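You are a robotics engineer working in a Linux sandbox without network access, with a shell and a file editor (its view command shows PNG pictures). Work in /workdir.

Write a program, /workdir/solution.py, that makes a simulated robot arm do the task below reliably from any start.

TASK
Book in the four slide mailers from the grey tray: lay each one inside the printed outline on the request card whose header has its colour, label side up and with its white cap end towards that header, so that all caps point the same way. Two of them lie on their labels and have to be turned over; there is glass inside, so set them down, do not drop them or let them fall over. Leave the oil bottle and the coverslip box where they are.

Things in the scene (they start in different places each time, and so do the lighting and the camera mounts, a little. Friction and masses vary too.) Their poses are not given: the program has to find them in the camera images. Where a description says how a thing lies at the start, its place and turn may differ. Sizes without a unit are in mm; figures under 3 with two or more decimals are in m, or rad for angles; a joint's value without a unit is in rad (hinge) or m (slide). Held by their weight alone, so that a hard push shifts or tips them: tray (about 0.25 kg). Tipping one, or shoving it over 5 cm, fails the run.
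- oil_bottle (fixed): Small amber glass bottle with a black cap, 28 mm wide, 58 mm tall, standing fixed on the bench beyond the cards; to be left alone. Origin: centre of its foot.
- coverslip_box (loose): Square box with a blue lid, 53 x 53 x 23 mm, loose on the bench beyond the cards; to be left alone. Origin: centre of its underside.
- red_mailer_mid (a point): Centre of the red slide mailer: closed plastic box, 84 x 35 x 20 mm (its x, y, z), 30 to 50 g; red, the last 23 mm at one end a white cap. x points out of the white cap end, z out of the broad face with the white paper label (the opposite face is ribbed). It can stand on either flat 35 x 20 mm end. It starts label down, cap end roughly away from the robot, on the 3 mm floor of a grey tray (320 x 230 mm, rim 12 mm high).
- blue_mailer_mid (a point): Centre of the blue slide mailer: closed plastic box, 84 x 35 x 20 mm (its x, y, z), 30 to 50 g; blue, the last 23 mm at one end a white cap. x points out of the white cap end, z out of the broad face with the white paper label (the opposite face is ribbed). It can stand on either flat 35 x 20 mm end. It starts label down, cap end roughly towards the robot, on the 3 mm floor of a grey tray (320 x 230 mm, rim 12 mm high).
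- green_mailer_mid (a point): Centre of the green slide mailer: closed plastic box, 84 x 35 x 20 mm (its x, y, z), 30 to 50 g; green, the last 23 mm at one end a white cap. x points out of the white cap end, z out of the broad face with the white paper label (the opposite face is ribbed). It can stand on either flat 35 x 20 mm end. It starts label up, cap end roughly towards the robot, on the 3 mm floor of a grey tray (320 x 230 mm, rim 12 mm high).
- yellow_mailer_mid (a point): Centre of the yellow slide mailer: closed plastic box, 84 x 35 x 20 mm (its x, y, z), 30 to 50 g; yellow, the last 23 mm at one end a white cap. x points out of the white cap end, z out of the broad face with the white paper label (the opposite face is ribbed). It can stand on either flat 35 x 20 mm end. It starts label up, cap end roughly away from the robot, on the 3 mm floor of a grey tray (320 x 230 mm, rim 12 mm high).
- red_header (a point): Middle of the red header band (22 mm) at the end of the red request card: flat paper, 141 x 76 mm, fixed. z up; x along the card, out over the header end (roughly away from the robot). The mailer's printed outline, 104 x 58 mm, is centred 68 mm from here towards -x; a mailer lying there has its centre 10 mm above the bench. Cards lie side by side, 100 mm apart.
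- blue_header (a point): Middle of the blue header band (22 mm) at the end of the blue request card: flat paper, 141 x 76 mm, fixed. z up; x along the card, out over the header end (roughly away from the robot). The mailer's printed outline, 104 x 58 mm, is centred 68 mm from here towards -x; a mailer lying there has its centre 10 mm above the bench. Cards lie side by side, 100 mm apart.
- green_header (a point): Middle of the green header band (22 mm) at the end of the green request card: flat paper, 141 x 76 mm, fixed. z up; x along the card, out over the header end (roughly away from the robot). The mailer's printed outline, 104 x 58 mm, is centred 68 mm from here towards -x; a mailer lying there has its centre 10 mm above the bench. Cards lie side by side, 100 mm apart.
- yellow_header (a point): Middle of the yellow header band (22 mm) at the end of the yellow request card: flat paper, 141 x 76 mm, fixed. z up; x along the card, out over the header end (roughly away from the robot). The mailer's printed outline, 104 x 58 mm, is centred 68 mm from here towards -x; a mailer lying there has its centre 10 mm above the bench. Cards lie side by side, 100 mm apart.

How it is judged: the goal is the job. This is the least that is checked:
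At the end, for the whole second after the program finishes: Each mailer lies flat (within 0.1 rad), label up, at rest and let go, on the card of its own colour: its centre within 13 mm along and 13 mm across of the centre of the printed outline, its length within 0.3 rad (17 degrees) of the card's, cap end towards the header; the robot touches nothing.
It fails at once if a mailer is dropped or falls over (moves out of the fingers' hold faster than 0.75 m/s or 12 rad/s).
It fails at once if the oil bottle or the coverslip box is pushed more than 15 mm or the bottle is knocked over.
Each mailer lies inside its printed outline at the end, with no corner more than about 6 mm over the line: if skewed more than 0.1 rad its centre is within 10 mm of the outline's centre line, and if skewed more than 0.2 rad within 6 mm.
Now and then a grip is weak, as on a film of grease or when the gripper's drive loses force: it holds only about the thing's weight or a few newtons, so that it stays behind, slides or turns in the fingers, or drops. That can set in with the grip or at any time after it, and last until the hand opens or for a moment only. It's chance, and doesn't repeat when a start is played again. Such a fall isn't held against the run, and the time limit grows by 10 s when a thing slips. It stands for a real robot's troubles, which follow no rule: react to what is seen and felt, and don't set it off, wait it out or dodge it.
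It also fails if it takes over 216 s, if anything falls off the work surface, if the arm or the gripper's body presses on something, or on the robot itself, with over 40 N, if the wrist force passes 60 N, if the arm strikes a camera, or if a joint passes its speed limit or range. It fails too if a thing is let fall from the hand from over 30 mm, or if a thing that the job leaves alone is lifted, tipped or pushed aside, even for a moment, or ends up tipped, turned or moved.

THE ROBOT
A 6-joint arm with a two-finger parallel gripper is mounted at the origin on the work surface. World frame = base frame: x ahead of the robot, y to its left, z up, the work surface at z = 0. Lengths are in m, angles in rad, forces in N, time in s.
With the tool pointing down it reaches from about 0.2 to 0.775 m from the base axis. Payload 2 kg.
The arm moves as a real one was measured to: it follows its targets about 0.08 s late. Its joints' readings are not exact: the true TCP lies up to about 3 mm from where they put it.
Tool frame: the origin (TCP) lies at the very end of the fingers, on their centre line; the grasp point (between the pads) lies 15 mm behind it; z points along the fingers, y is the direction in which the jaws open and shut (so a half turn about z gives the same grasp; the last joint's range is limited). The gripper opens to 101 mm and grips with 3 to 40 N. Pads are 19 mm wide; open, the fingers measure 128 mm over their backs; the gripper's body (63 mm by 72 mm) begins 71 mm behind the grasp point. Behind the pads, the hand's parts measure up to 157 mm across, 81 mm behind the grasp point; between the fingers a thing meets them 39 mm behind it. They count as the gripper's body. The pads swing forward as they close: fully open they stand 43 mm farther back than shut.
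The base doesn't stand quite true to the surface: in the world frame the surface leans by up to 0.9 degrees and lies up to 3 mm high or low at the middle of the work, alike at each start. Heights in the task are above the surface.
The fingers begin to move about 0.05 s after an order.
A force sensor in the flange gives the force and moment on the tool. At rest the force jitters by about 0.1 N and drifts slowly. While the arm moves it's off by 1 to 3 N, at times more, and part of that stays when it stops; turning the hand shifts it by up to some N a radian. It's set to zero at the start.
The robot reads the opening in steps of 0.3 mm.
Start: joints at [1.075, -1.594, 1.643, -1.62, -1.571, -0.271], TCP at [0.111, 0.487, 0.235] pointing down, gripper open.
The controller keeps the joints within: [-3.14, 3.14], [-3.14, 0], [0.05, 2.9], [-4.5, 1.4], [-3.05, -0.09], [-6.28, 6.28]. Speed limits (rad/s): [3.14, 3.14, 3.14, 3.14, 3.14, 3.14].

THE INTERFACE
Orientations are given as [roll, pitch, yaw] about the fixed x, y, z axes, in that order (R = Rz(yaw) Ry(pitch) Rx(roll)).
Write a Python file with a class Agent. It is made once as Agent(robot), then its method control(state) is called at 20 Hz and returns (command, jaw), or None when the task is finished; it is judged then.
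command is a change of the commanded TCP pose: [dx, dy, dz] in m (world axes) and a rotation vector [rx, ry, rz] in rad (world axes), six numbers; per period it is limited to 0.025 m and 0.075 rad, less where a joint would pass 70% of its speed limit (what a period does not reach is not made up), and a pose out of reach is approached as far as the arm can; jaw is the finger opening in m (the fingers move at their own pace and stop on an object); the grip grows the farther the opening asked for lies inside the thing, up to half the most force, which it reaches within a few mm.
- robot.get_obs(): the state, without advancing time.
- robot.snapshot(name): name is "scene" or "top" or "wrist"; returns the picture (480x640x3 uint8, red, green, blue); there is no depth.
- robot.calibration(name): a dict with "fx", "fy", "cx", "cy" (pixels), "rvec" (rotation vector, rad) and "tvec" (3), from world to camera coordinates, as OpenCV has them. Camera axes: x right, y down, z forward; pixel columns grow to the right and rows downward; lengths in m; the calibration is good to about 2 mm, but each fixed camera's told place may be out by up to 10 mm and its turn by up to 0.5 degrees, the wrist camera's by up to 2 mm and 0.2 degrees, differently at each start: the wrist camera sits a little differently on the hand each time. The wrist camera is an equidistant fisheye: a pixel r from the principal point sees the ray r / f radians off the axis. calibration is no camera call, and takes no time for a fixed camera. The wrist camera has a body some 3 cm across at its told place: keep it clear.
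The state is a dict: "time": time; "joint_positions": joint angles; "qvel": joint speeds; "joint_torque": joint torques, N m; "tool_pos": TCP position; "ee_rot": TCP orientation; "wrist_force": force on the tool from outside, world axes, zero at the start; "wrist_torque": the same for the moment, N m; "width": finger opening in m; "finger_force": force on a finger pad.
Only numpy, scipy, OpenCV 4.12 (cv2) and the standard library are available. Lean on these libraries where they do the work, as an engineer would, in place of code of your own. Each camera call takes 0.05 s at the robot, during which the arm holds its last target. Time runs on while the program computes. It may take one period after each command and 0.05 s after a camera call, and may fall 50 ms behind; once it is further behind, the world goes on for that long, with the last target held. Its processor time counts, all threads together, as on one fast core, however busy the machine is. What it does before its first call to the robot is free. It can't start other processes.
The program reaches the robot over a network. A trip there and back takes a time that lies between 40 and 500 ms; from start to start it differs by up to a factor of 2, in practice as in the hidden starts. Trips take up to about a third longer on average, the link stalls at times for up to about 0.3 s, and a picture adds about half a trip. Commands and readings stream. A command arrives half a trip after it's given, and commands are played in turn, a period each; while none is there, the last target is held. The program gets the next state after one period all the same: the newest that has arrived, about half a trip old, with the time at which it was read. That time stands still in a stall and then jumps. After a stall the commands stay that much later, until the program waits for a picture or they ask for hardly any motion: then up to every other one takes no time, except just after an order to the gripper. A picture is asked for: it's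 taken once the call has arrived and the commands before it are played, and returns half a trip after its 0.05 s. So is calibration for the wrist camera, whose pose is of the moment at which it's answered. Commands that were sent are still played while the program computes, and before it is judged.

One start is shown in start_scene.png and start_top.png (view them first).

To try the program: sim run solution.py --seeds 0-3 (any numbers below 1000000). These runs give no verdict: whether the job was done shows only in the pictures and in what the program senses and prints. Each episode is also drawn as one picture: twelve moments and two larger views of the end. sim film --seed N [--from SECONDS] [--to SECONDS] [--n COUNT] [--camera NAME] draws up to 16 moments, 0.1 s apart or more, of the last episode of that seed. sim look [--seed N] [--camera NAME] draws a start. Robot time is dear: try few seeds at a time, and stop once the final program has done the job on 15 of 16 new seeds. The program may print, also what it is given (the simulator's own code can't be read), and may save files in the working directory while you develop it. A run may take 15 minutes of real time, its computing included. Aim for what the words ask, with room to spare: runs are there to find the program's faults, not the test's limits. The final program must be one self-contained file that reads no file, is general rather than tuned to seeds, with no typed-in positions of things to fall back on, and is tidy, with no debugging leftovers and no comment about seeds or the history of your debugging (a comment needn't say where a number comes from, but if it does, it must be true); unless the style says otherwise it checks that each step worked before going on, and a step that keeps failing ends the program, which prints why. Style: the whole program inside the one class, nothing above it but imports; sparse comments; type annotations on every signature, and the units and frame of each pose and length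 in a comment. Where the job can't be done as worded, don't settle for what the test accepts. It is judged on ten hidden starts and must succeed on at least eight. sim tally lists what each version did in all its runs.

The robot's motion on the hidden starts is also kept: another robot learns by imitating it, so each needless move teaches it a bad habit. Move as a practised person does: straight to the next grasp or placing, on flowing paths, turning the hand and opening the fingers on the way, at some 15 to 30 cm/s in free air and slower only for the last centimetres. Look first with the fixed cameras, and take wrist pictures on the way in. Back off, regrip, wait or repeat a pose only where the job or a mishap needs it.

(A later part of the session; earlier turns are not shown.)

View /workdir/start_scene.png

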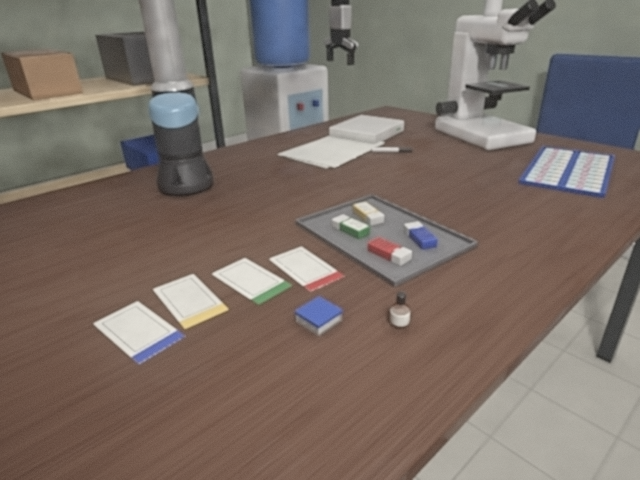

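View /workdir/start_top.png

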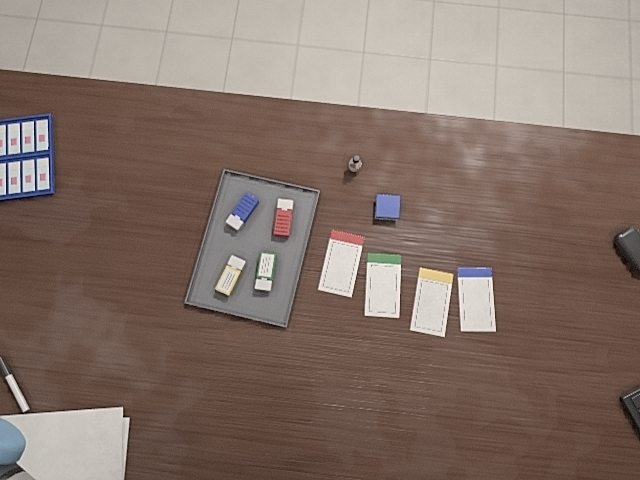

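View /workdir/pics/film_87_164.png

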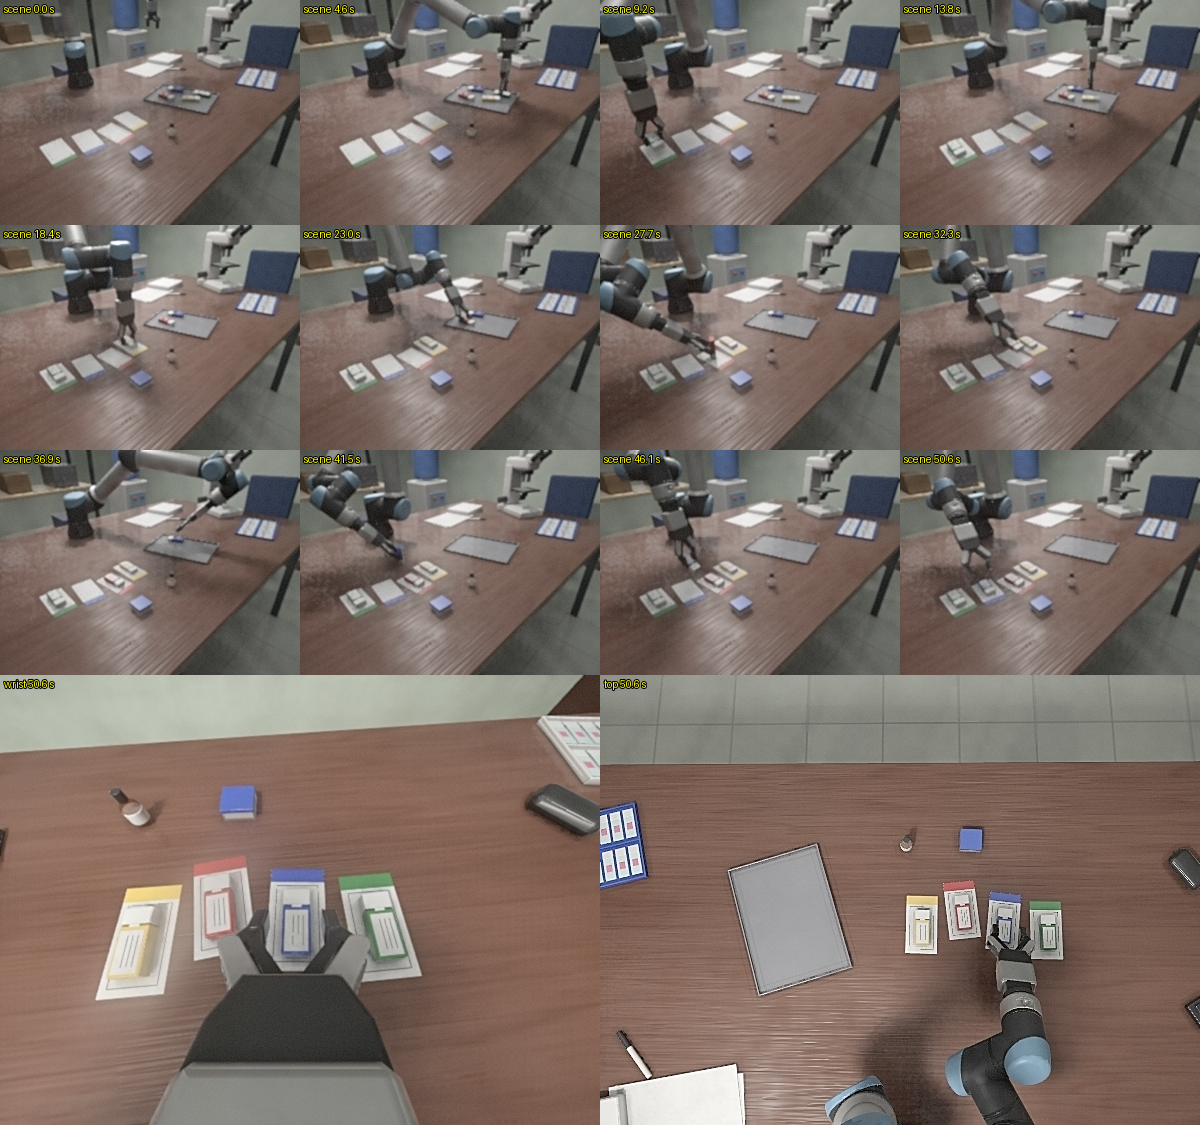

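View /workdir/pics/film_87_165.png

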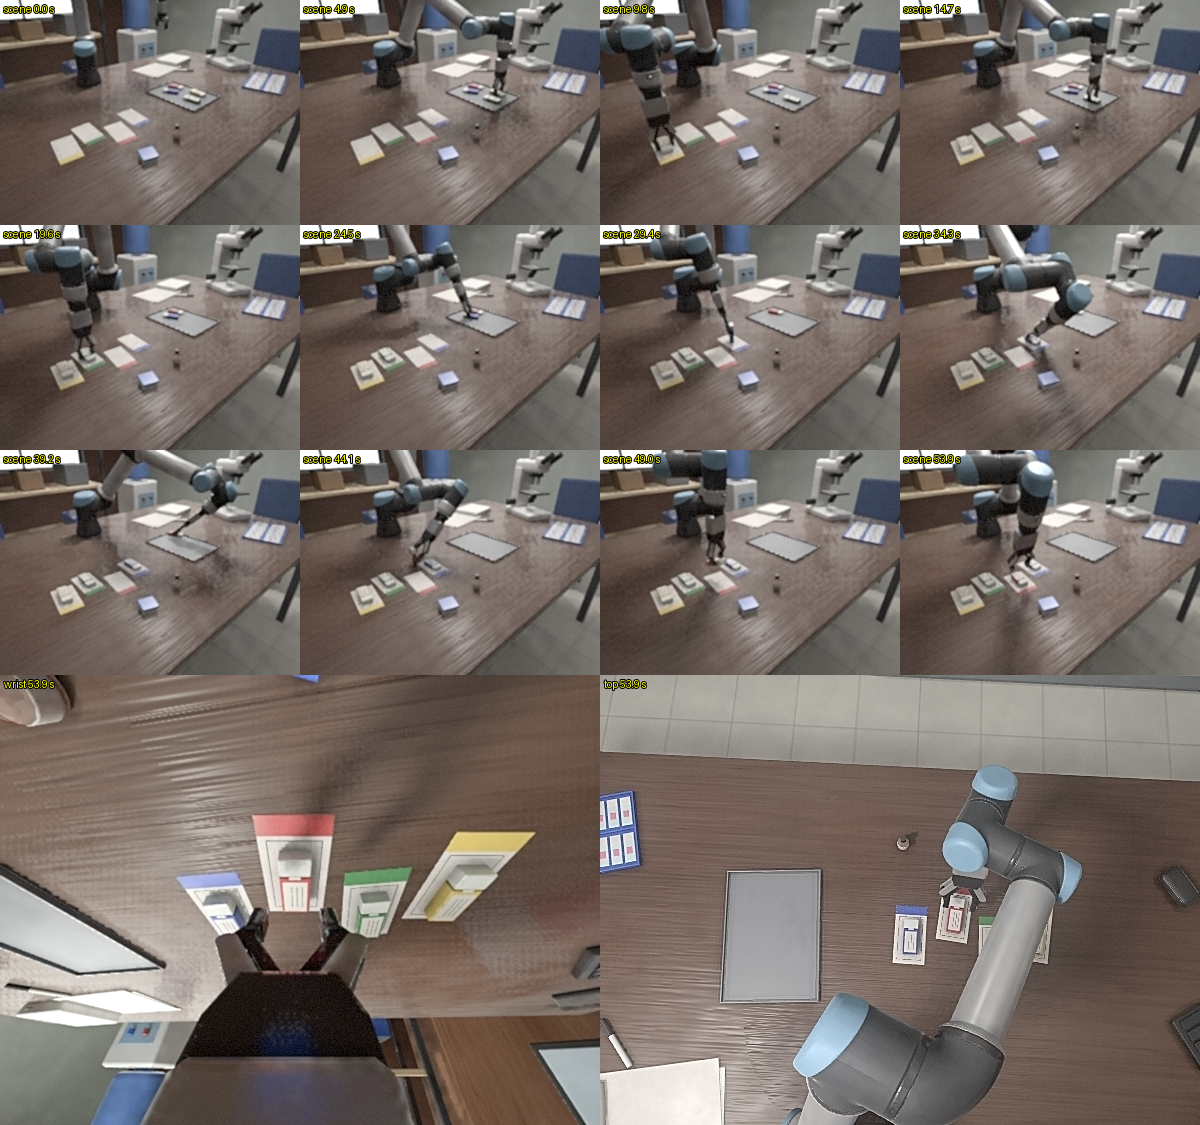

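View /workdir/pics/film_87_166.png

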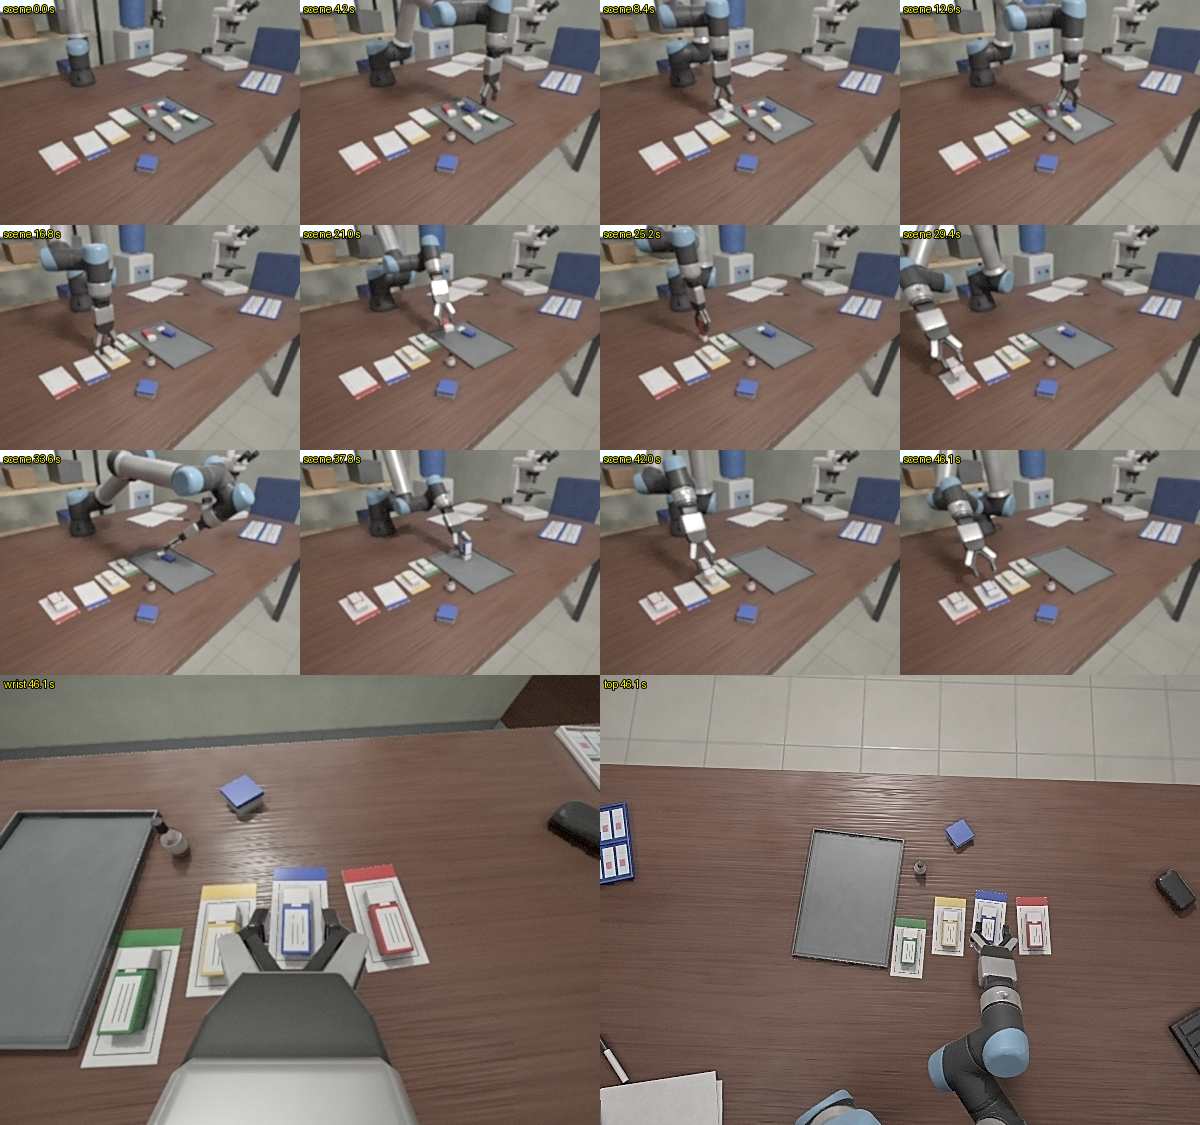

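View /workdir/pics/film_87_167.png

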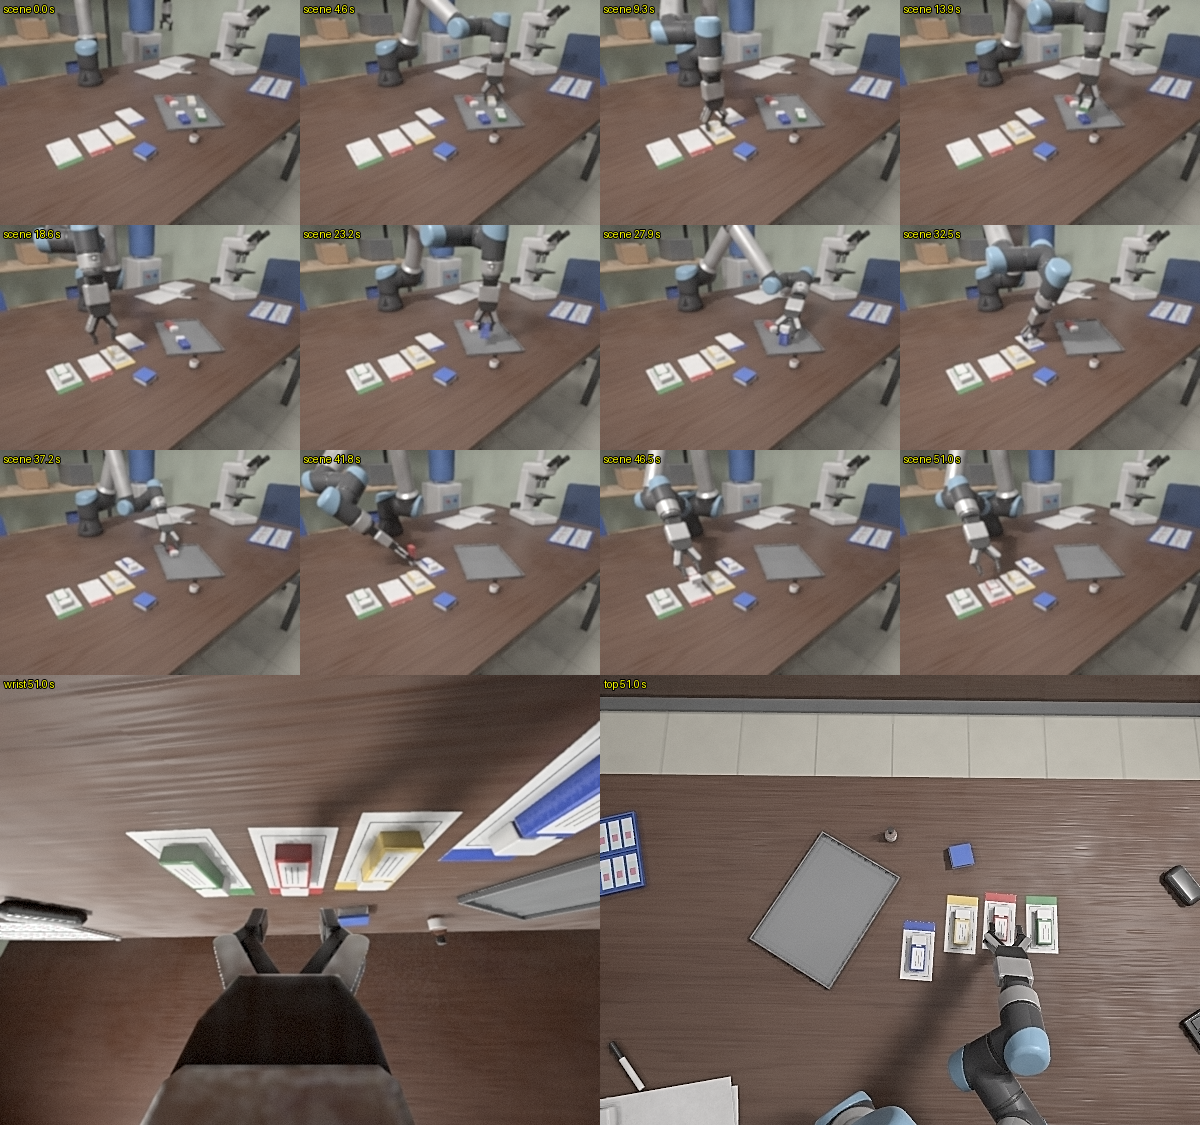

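```bash
cd /workdir && sim run solution.py --seeds 168-171
```

```text
seed 168: ran (50.6 s, 0.81 s of it while the program computed)
  peaks (forces smoothed over 0.04 s; joint_speed as a share of its limit): {'wrist_N': 15.86, 'joint_speed': 0.59}
  printed:
    All four mailers are booked in
seed 169: ran (50.0 s, 0.54 s of it while the program computed)
  peaks (forces smoothed over 0.04 s; joint_speed as a share of its limit): {'wrist_N': 14.39, 'joint_speed': 0.57}
  printed:
    All four mailers are booked in
seed 170: ran (52.73 s, 0.58 s of it while the program computed)
  peaks (forces smoothed over 0.04 s; joint_speed as a share of its limit): {'wrist_N': 14.53, 'joint_speed': 0.58}
  printed:
    All four mailers are booked in
seed 171: ran (53.91 s, 0.46 s of it while the program computed)
  peaks (forces smoothed over 0.04 s; joint_speed as a share of its limit): {'wrist_N': 15.28, 'joint_speed': 0.57}
  printed:
    All four mailers are booked in
seed 168 drawn, picture: /workdir/pics/film_91_168.png
seed 169 drawn, picture: /workdir/pics/film_91_169.png
seed 170 drawn, picture: /workdir/pics/film_91_170.png
seed 171 drawn, picture: /workdir/pics/film_91_171.png
4 run
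```

View /workdir/pics/film_91_168.png

View /workdir/pics/film_91_169.png

View /workdir/pics/film_91_170.png

View /workdir/pics/film_91_171.png

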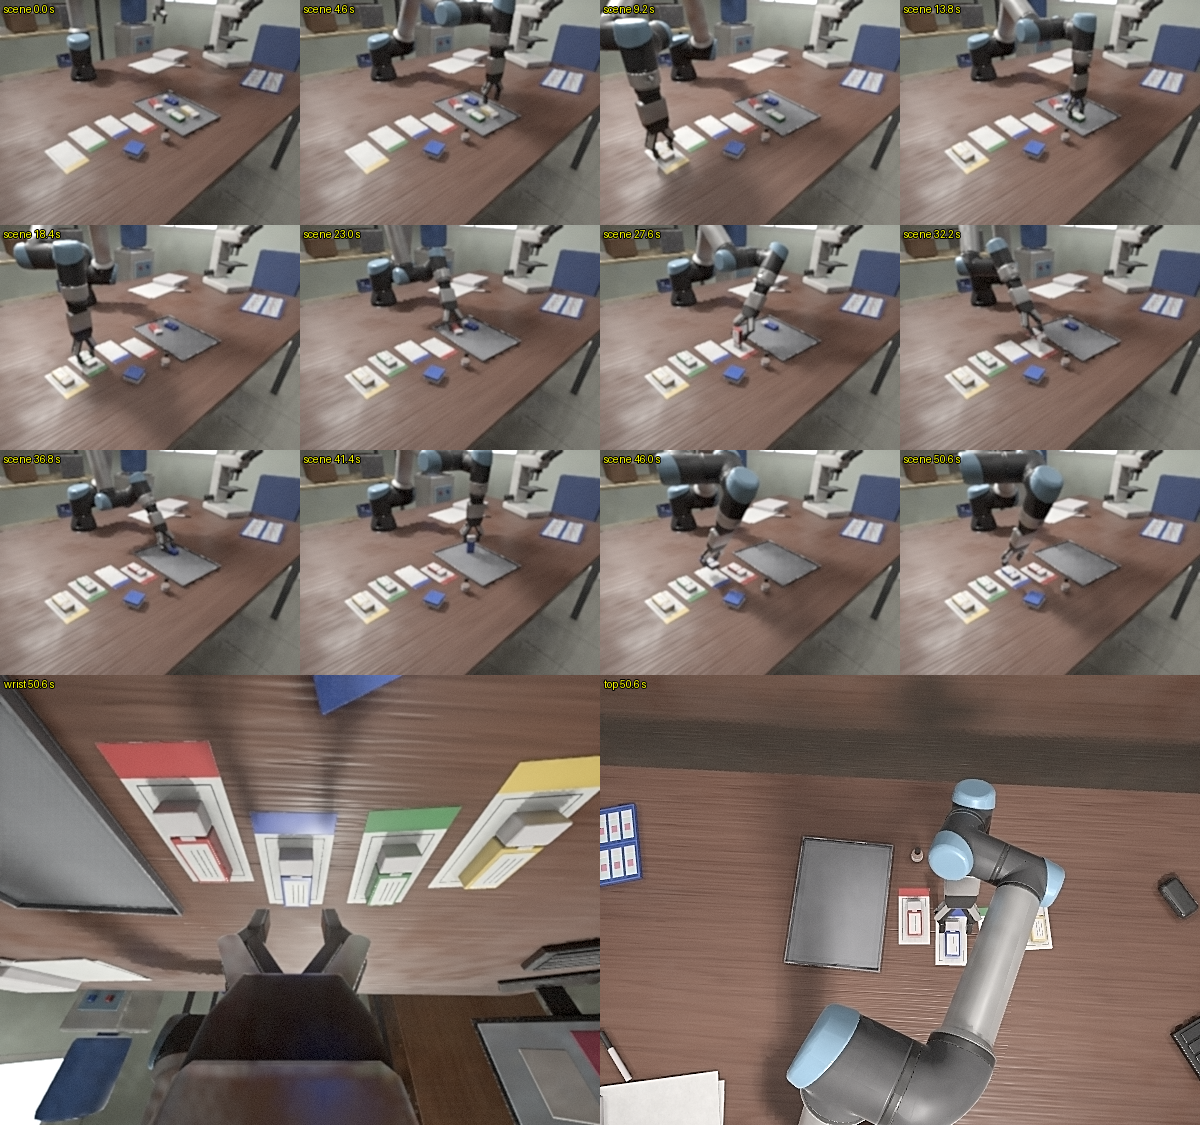

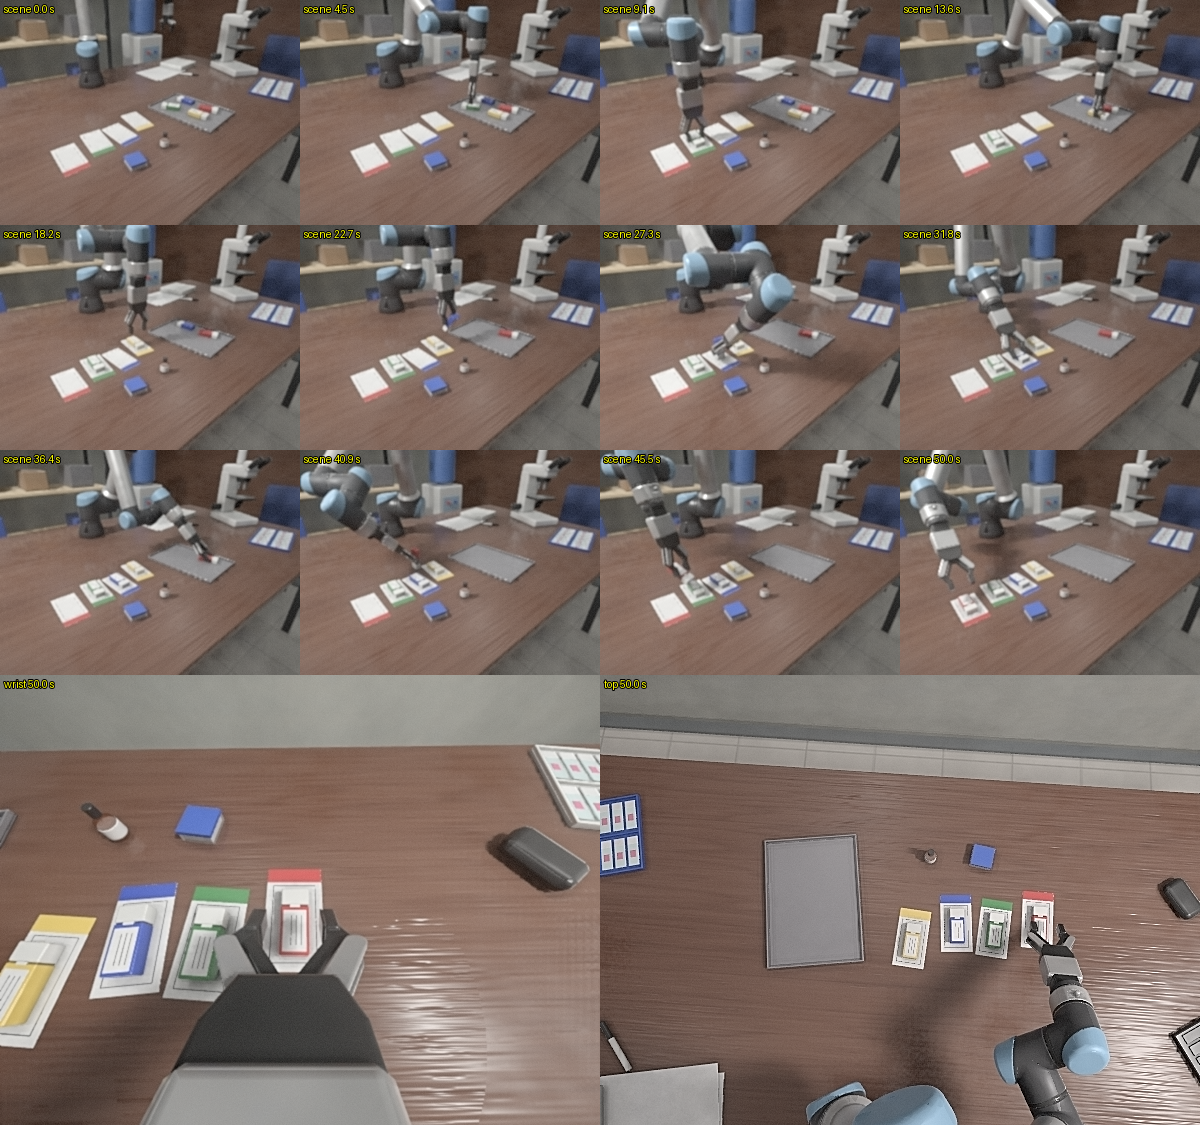

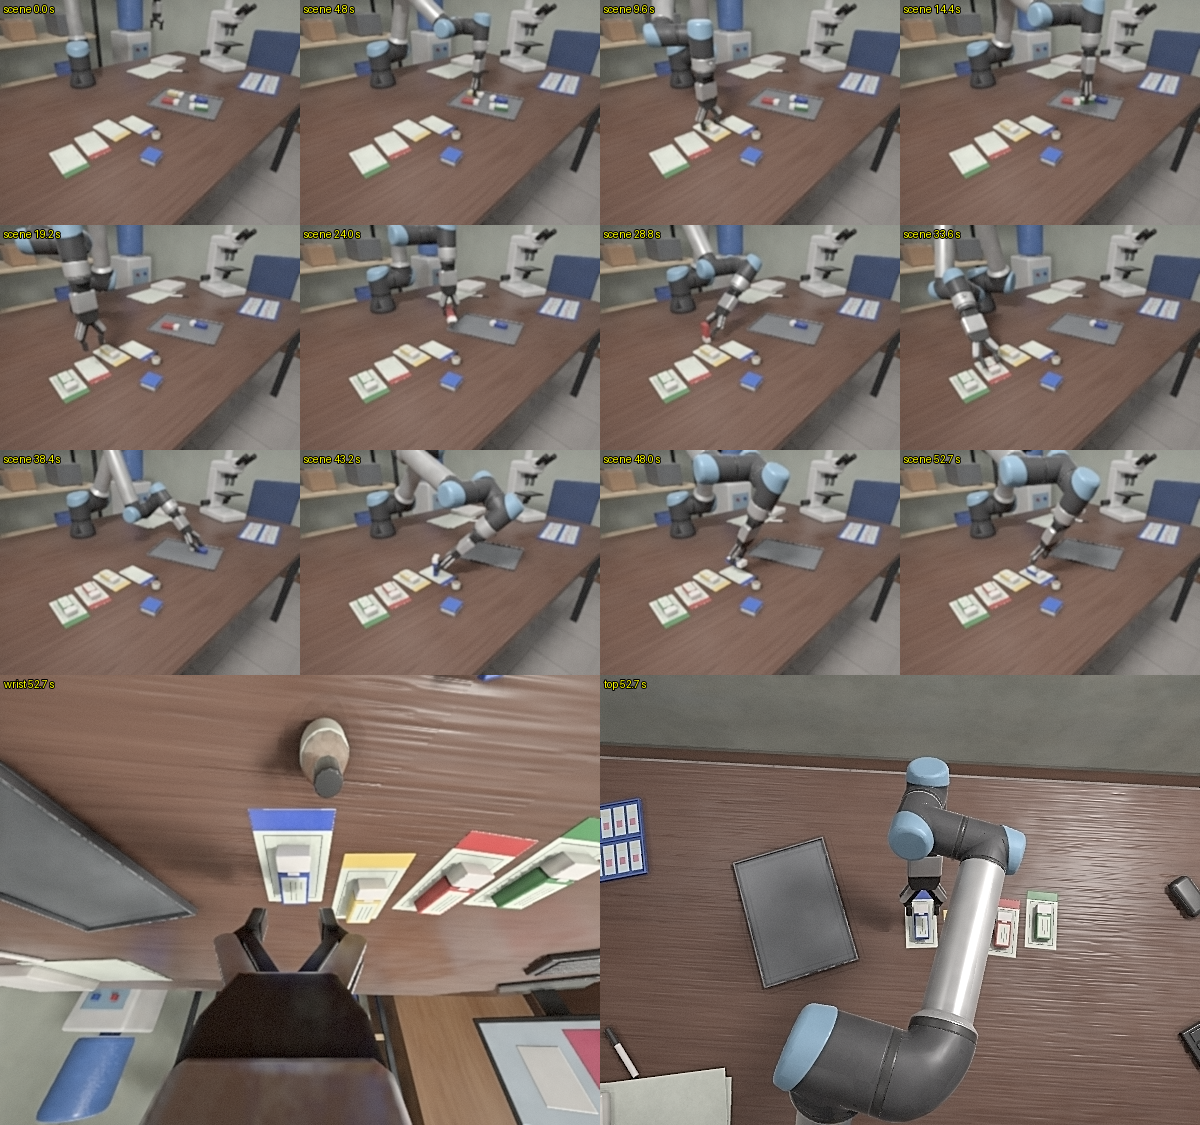

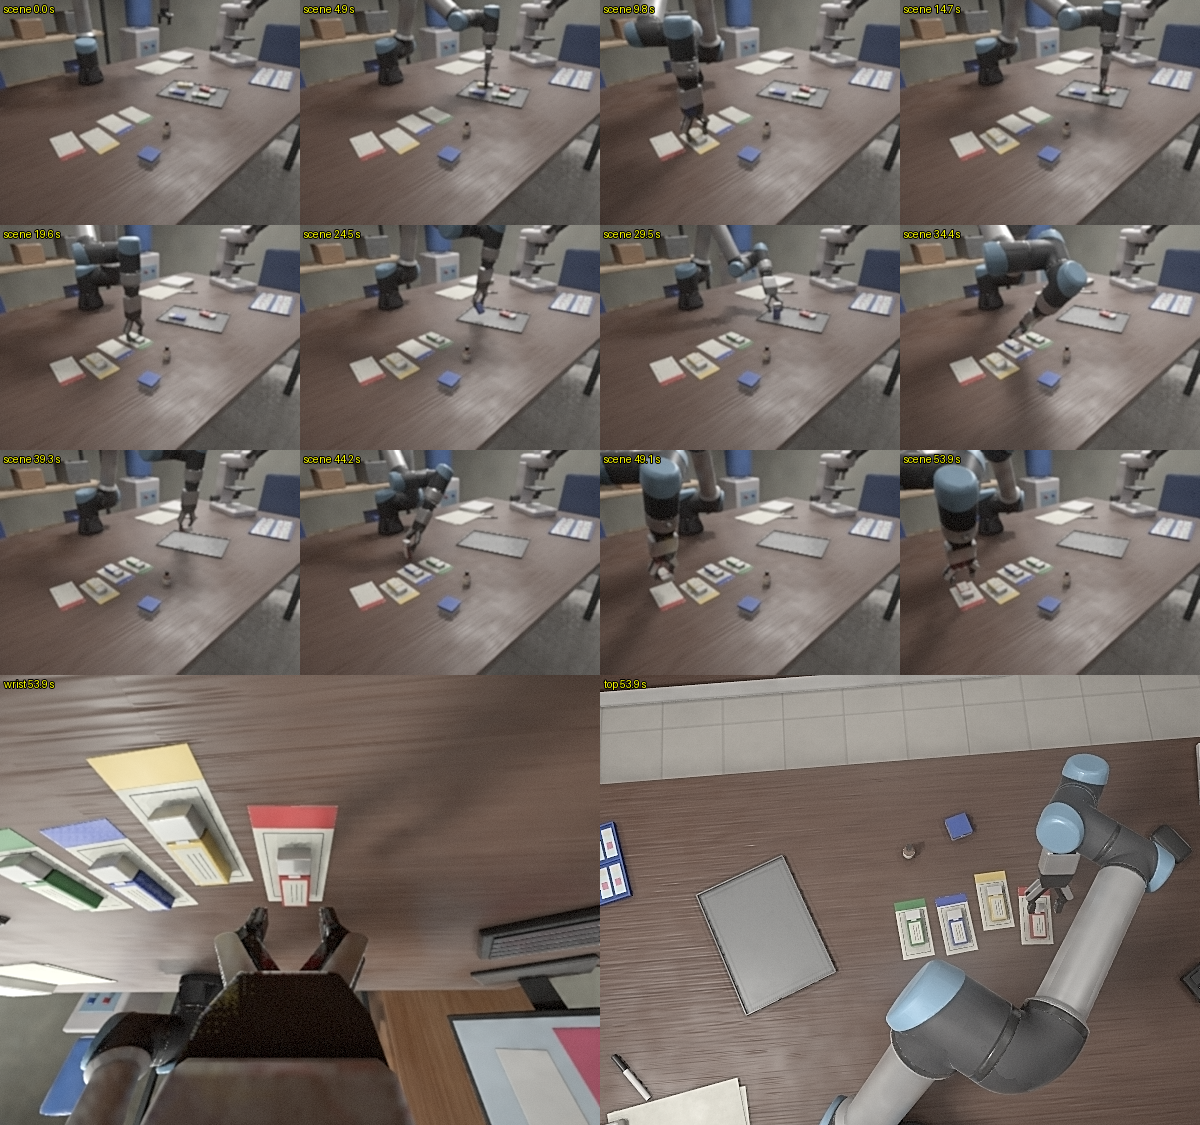

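```bash
cd /workdir && sim run solution.py --seeds 172-175
```

```text
seed 172: ran (48.34 s, 1.23 s of it while the program computed)
  peaks (forces smoothed over 0.04 s; joint_speed as a share of its limit): {'wrist_N': 15.53, 'joint_speed': 0.58}
  printed:
    All four mailers are booked in
seed 173: ran (50.14 s, 0.28 s of it while the program computed)
  peaks (forces smoothed over 0.04 s; joint_speed as a share of its limit): {'wrist_N': 15.2, 'joint_speed': 0.58}
  printed:
    All four mailers are booked in
seed 174: ran (50.57 s, 0.44 s of it while the program computed)
  peaks (forces smoothed over 0.04 s; joint_speed as a share of its limit): {'wrist_N': 14.26, 'joint_speed': 0.58}
  printed:
    All four mailers are booked in
seed 175: ran (52.03 s, 0.54 s of it while the program computed)
  peaks (forces smoothed over 0.04 s; joint_speed as a share of its limit): {'wrist_N': 13.82, 'joint_speed': 0.57}
  printed:
    All four mailers are booked in
seed 172 drawn, picture: /workdir/pics/film_95_172.png
seed 173 drawn, picture: /workdir/pics/film_95_173.png
seed 174 drawn, picture: /workdir/pics/film_95_174.png
seed 175 drawn, picture: /workdir/pics/film_95_175.png
4 run
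```

View /workdir/pics/film_95_172.png

View /workdir/pics/film_95_173.png

View /workdir/pics/film_95_174.png

View /workdir/pics/film_95_175.png

```bash
cd /workdir && md5sum solution.py; wc -l solution.py; sim tally | tail -25; sim film --seed 161 --from 19 --to 23.5 --n 16 --camera wrist; python - <<'EOF'
import ast
t=ast.parse(open('solution.py').read())
print([type(n).__name__ for n in t.body])
print([f.name for f in ast.walk(t) if isinstance(f,ast.FunctionDef) and (f.returns is None or any(a.annotation is None and a.arg!='self' for a in f.args.args))])
EOF
grep -n -i "seed\|open(\|debug" solution.py
```

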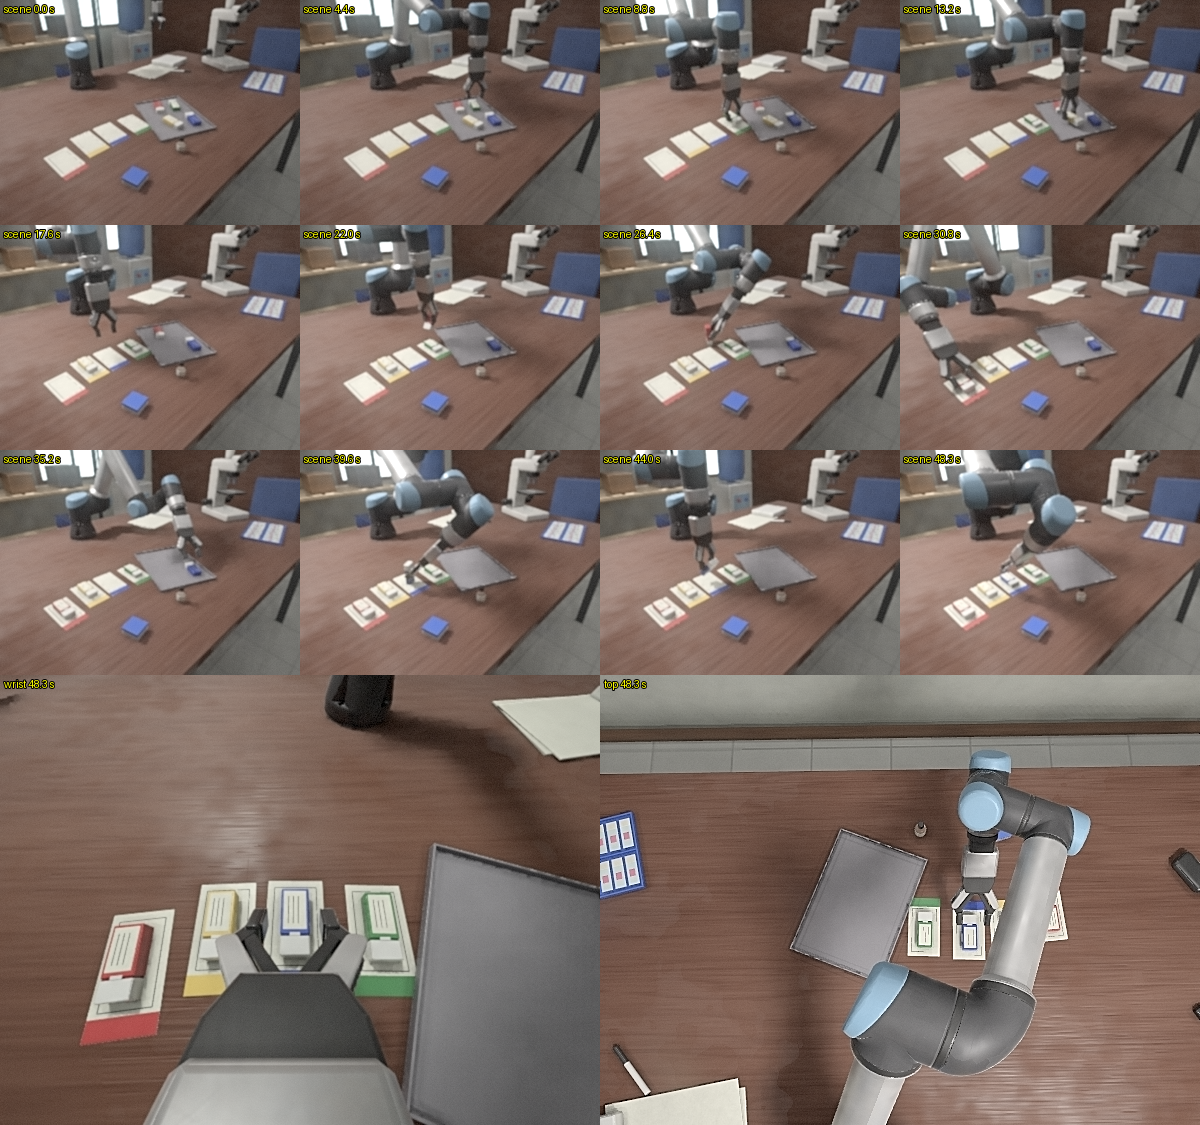

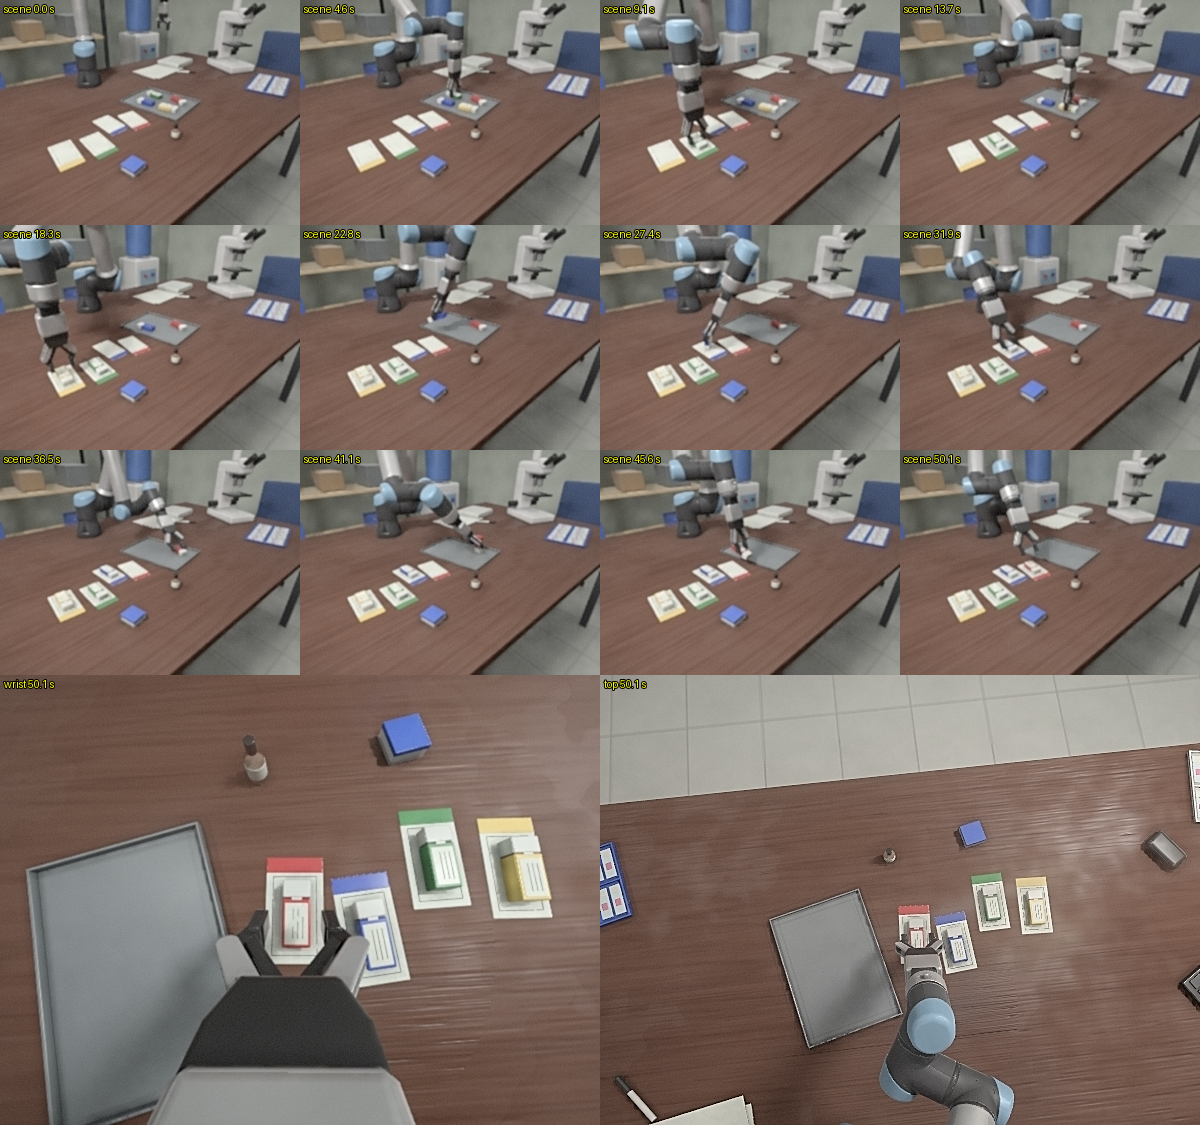

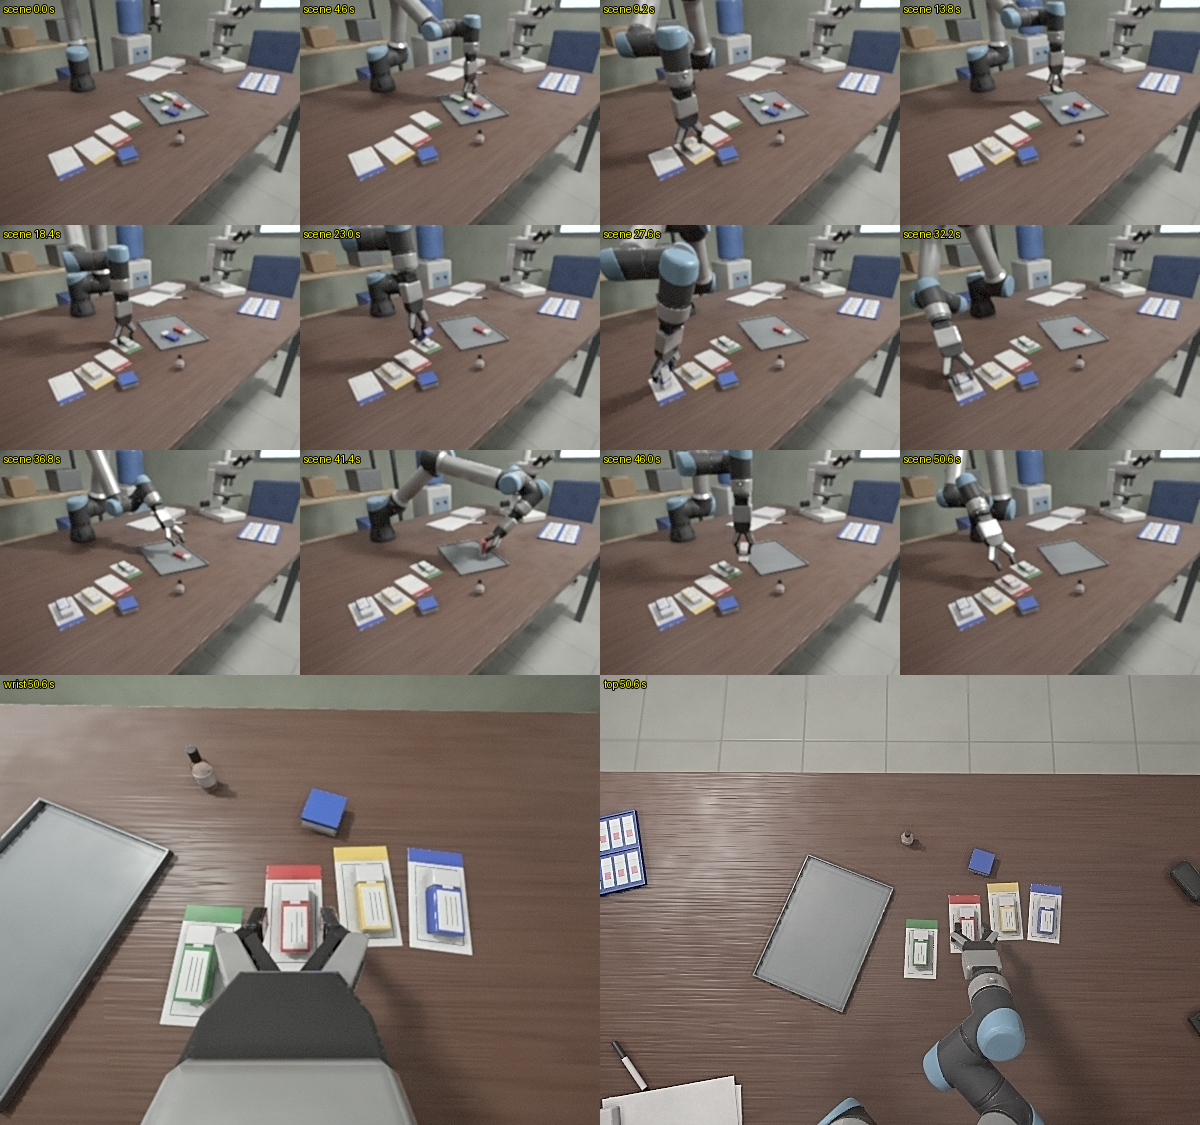

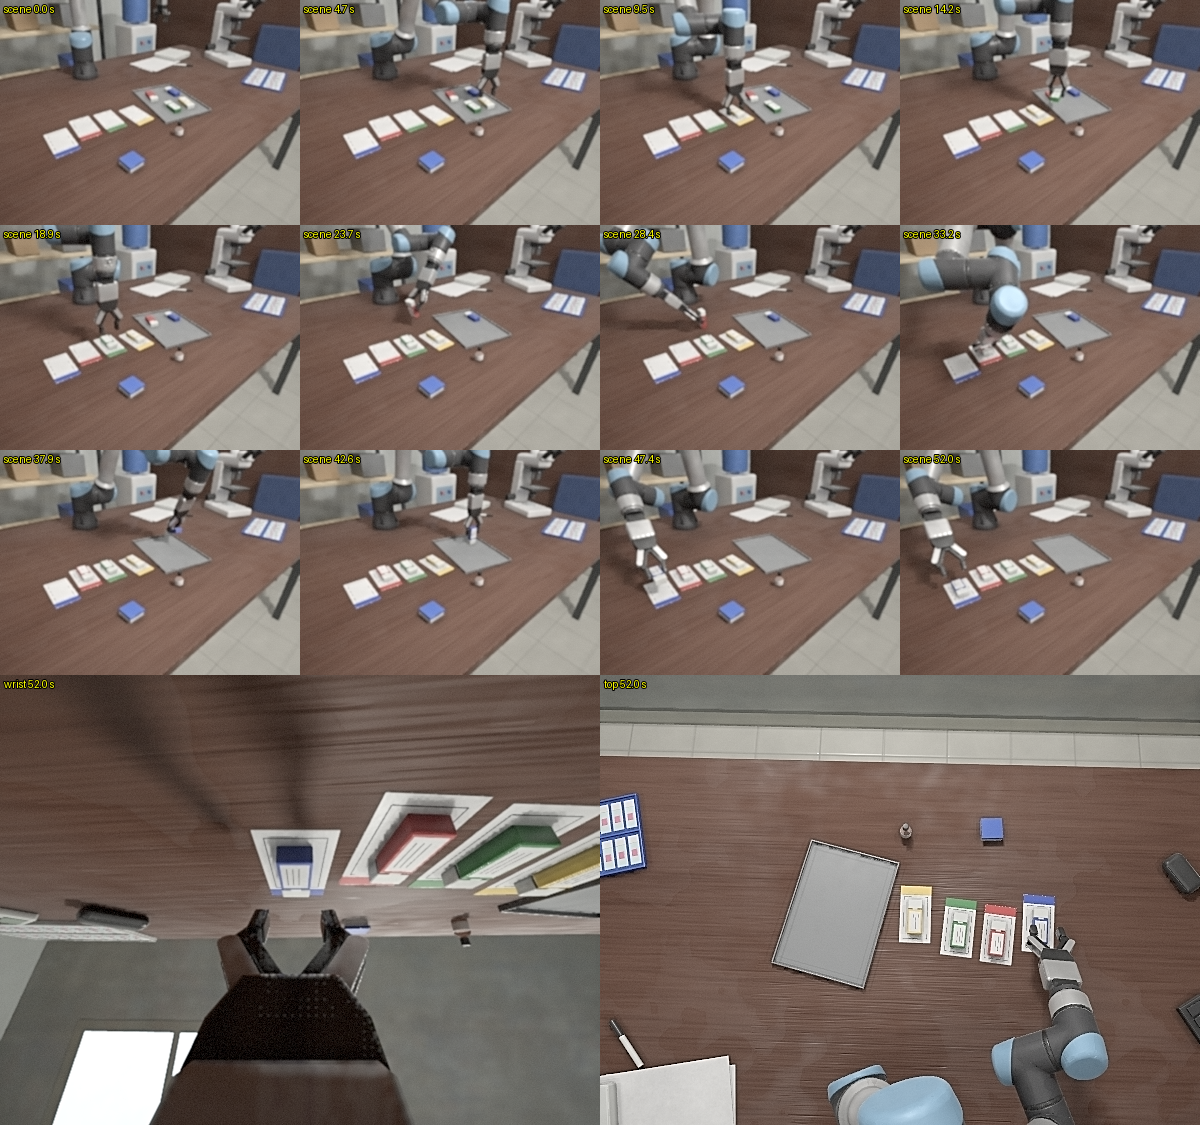

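```text
52219af1aafa6fd2305334f9f1cd626c  solution.py
1229 solution.py
versions 1-12: 28 runs
version 13, dev.py: 3 runs, on seeds 50-52; peak wrist force 42 N, highest fall 60 mm, largest shift of a thing to be left alone 0 mm
version 14, solution.py: 8 runs, on seeds 100-107; peak wrist force 16 N, highest fall 0 mm, largest shift of a thing to be left alone 0 mm
version 15, dev.py: 3 runs, on seeds 102-104; peak wrist force 15 N, highest fall 0 mm, largest shift of a thing to be left alone 0 mm
version 16, solution.py: 4 runs, on seeds 110-113; peak wrist force 15 N, highest fall 0 mm, largest shift of a thing to be left alone 0 mm
version 17, dev.py: 2 runs, on seeds 111,224; peak wrist force 15 N, highest fall 0 mm, largest shift of a thing to be left alone 42 mm
version 18, solution.py: 8 runs, on seeds 120-127; peak wrist force 61 N, highest fall 8 mm, largest shift of a thing to be left alone 0 mm
version 19, dev.py: 1 runs, on seeds 124; peak wrist force 16 N, highest fall 0 mm, largest shift of a thing to be left alone 0 mm
version 20, dev.py: 2 runs, on seeds 126-127; peak wrist force 15 N, highest fall 0 mm, largest shift of a thing to be left alone 0 mm
version 21, solution.py: 16 runs, on seeds 140-155; peak wrist force 54 N, highest fall 2 mm, largest shift of a thing to be left alone 0 mm
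version 22, dev.py: 2 runs, on seeds 152-153; peak wrist force 18 N, highest fall 0 mm, largest shift of a thing to be left alone 0 mm
version 23, dev.py: 2 runs, on seeds 148-149; peak wrist force 14 N, highest fall 0 mm, largest shift of a thing to be left alone 0 mm
version 24, solution.py as it stands: 16 runs, on seeds 160-175; peak wrist force 16 N, highest fall 0 mm, largest shift of a thing to be left alone 0 mm
picture: /workdir/pics/part_22_161.png
['ImportFrom', 'ImportFrom', 'ImportFrom', 'ImportFrom', 'Import', 'Import', 'ImportFrom', 'ImportFrom', 'ClassDef']
[]
201:        yield from self._open(width)
260:            yield from self._open(width)
341:    def _open(self, width: float) -> Steps:
```

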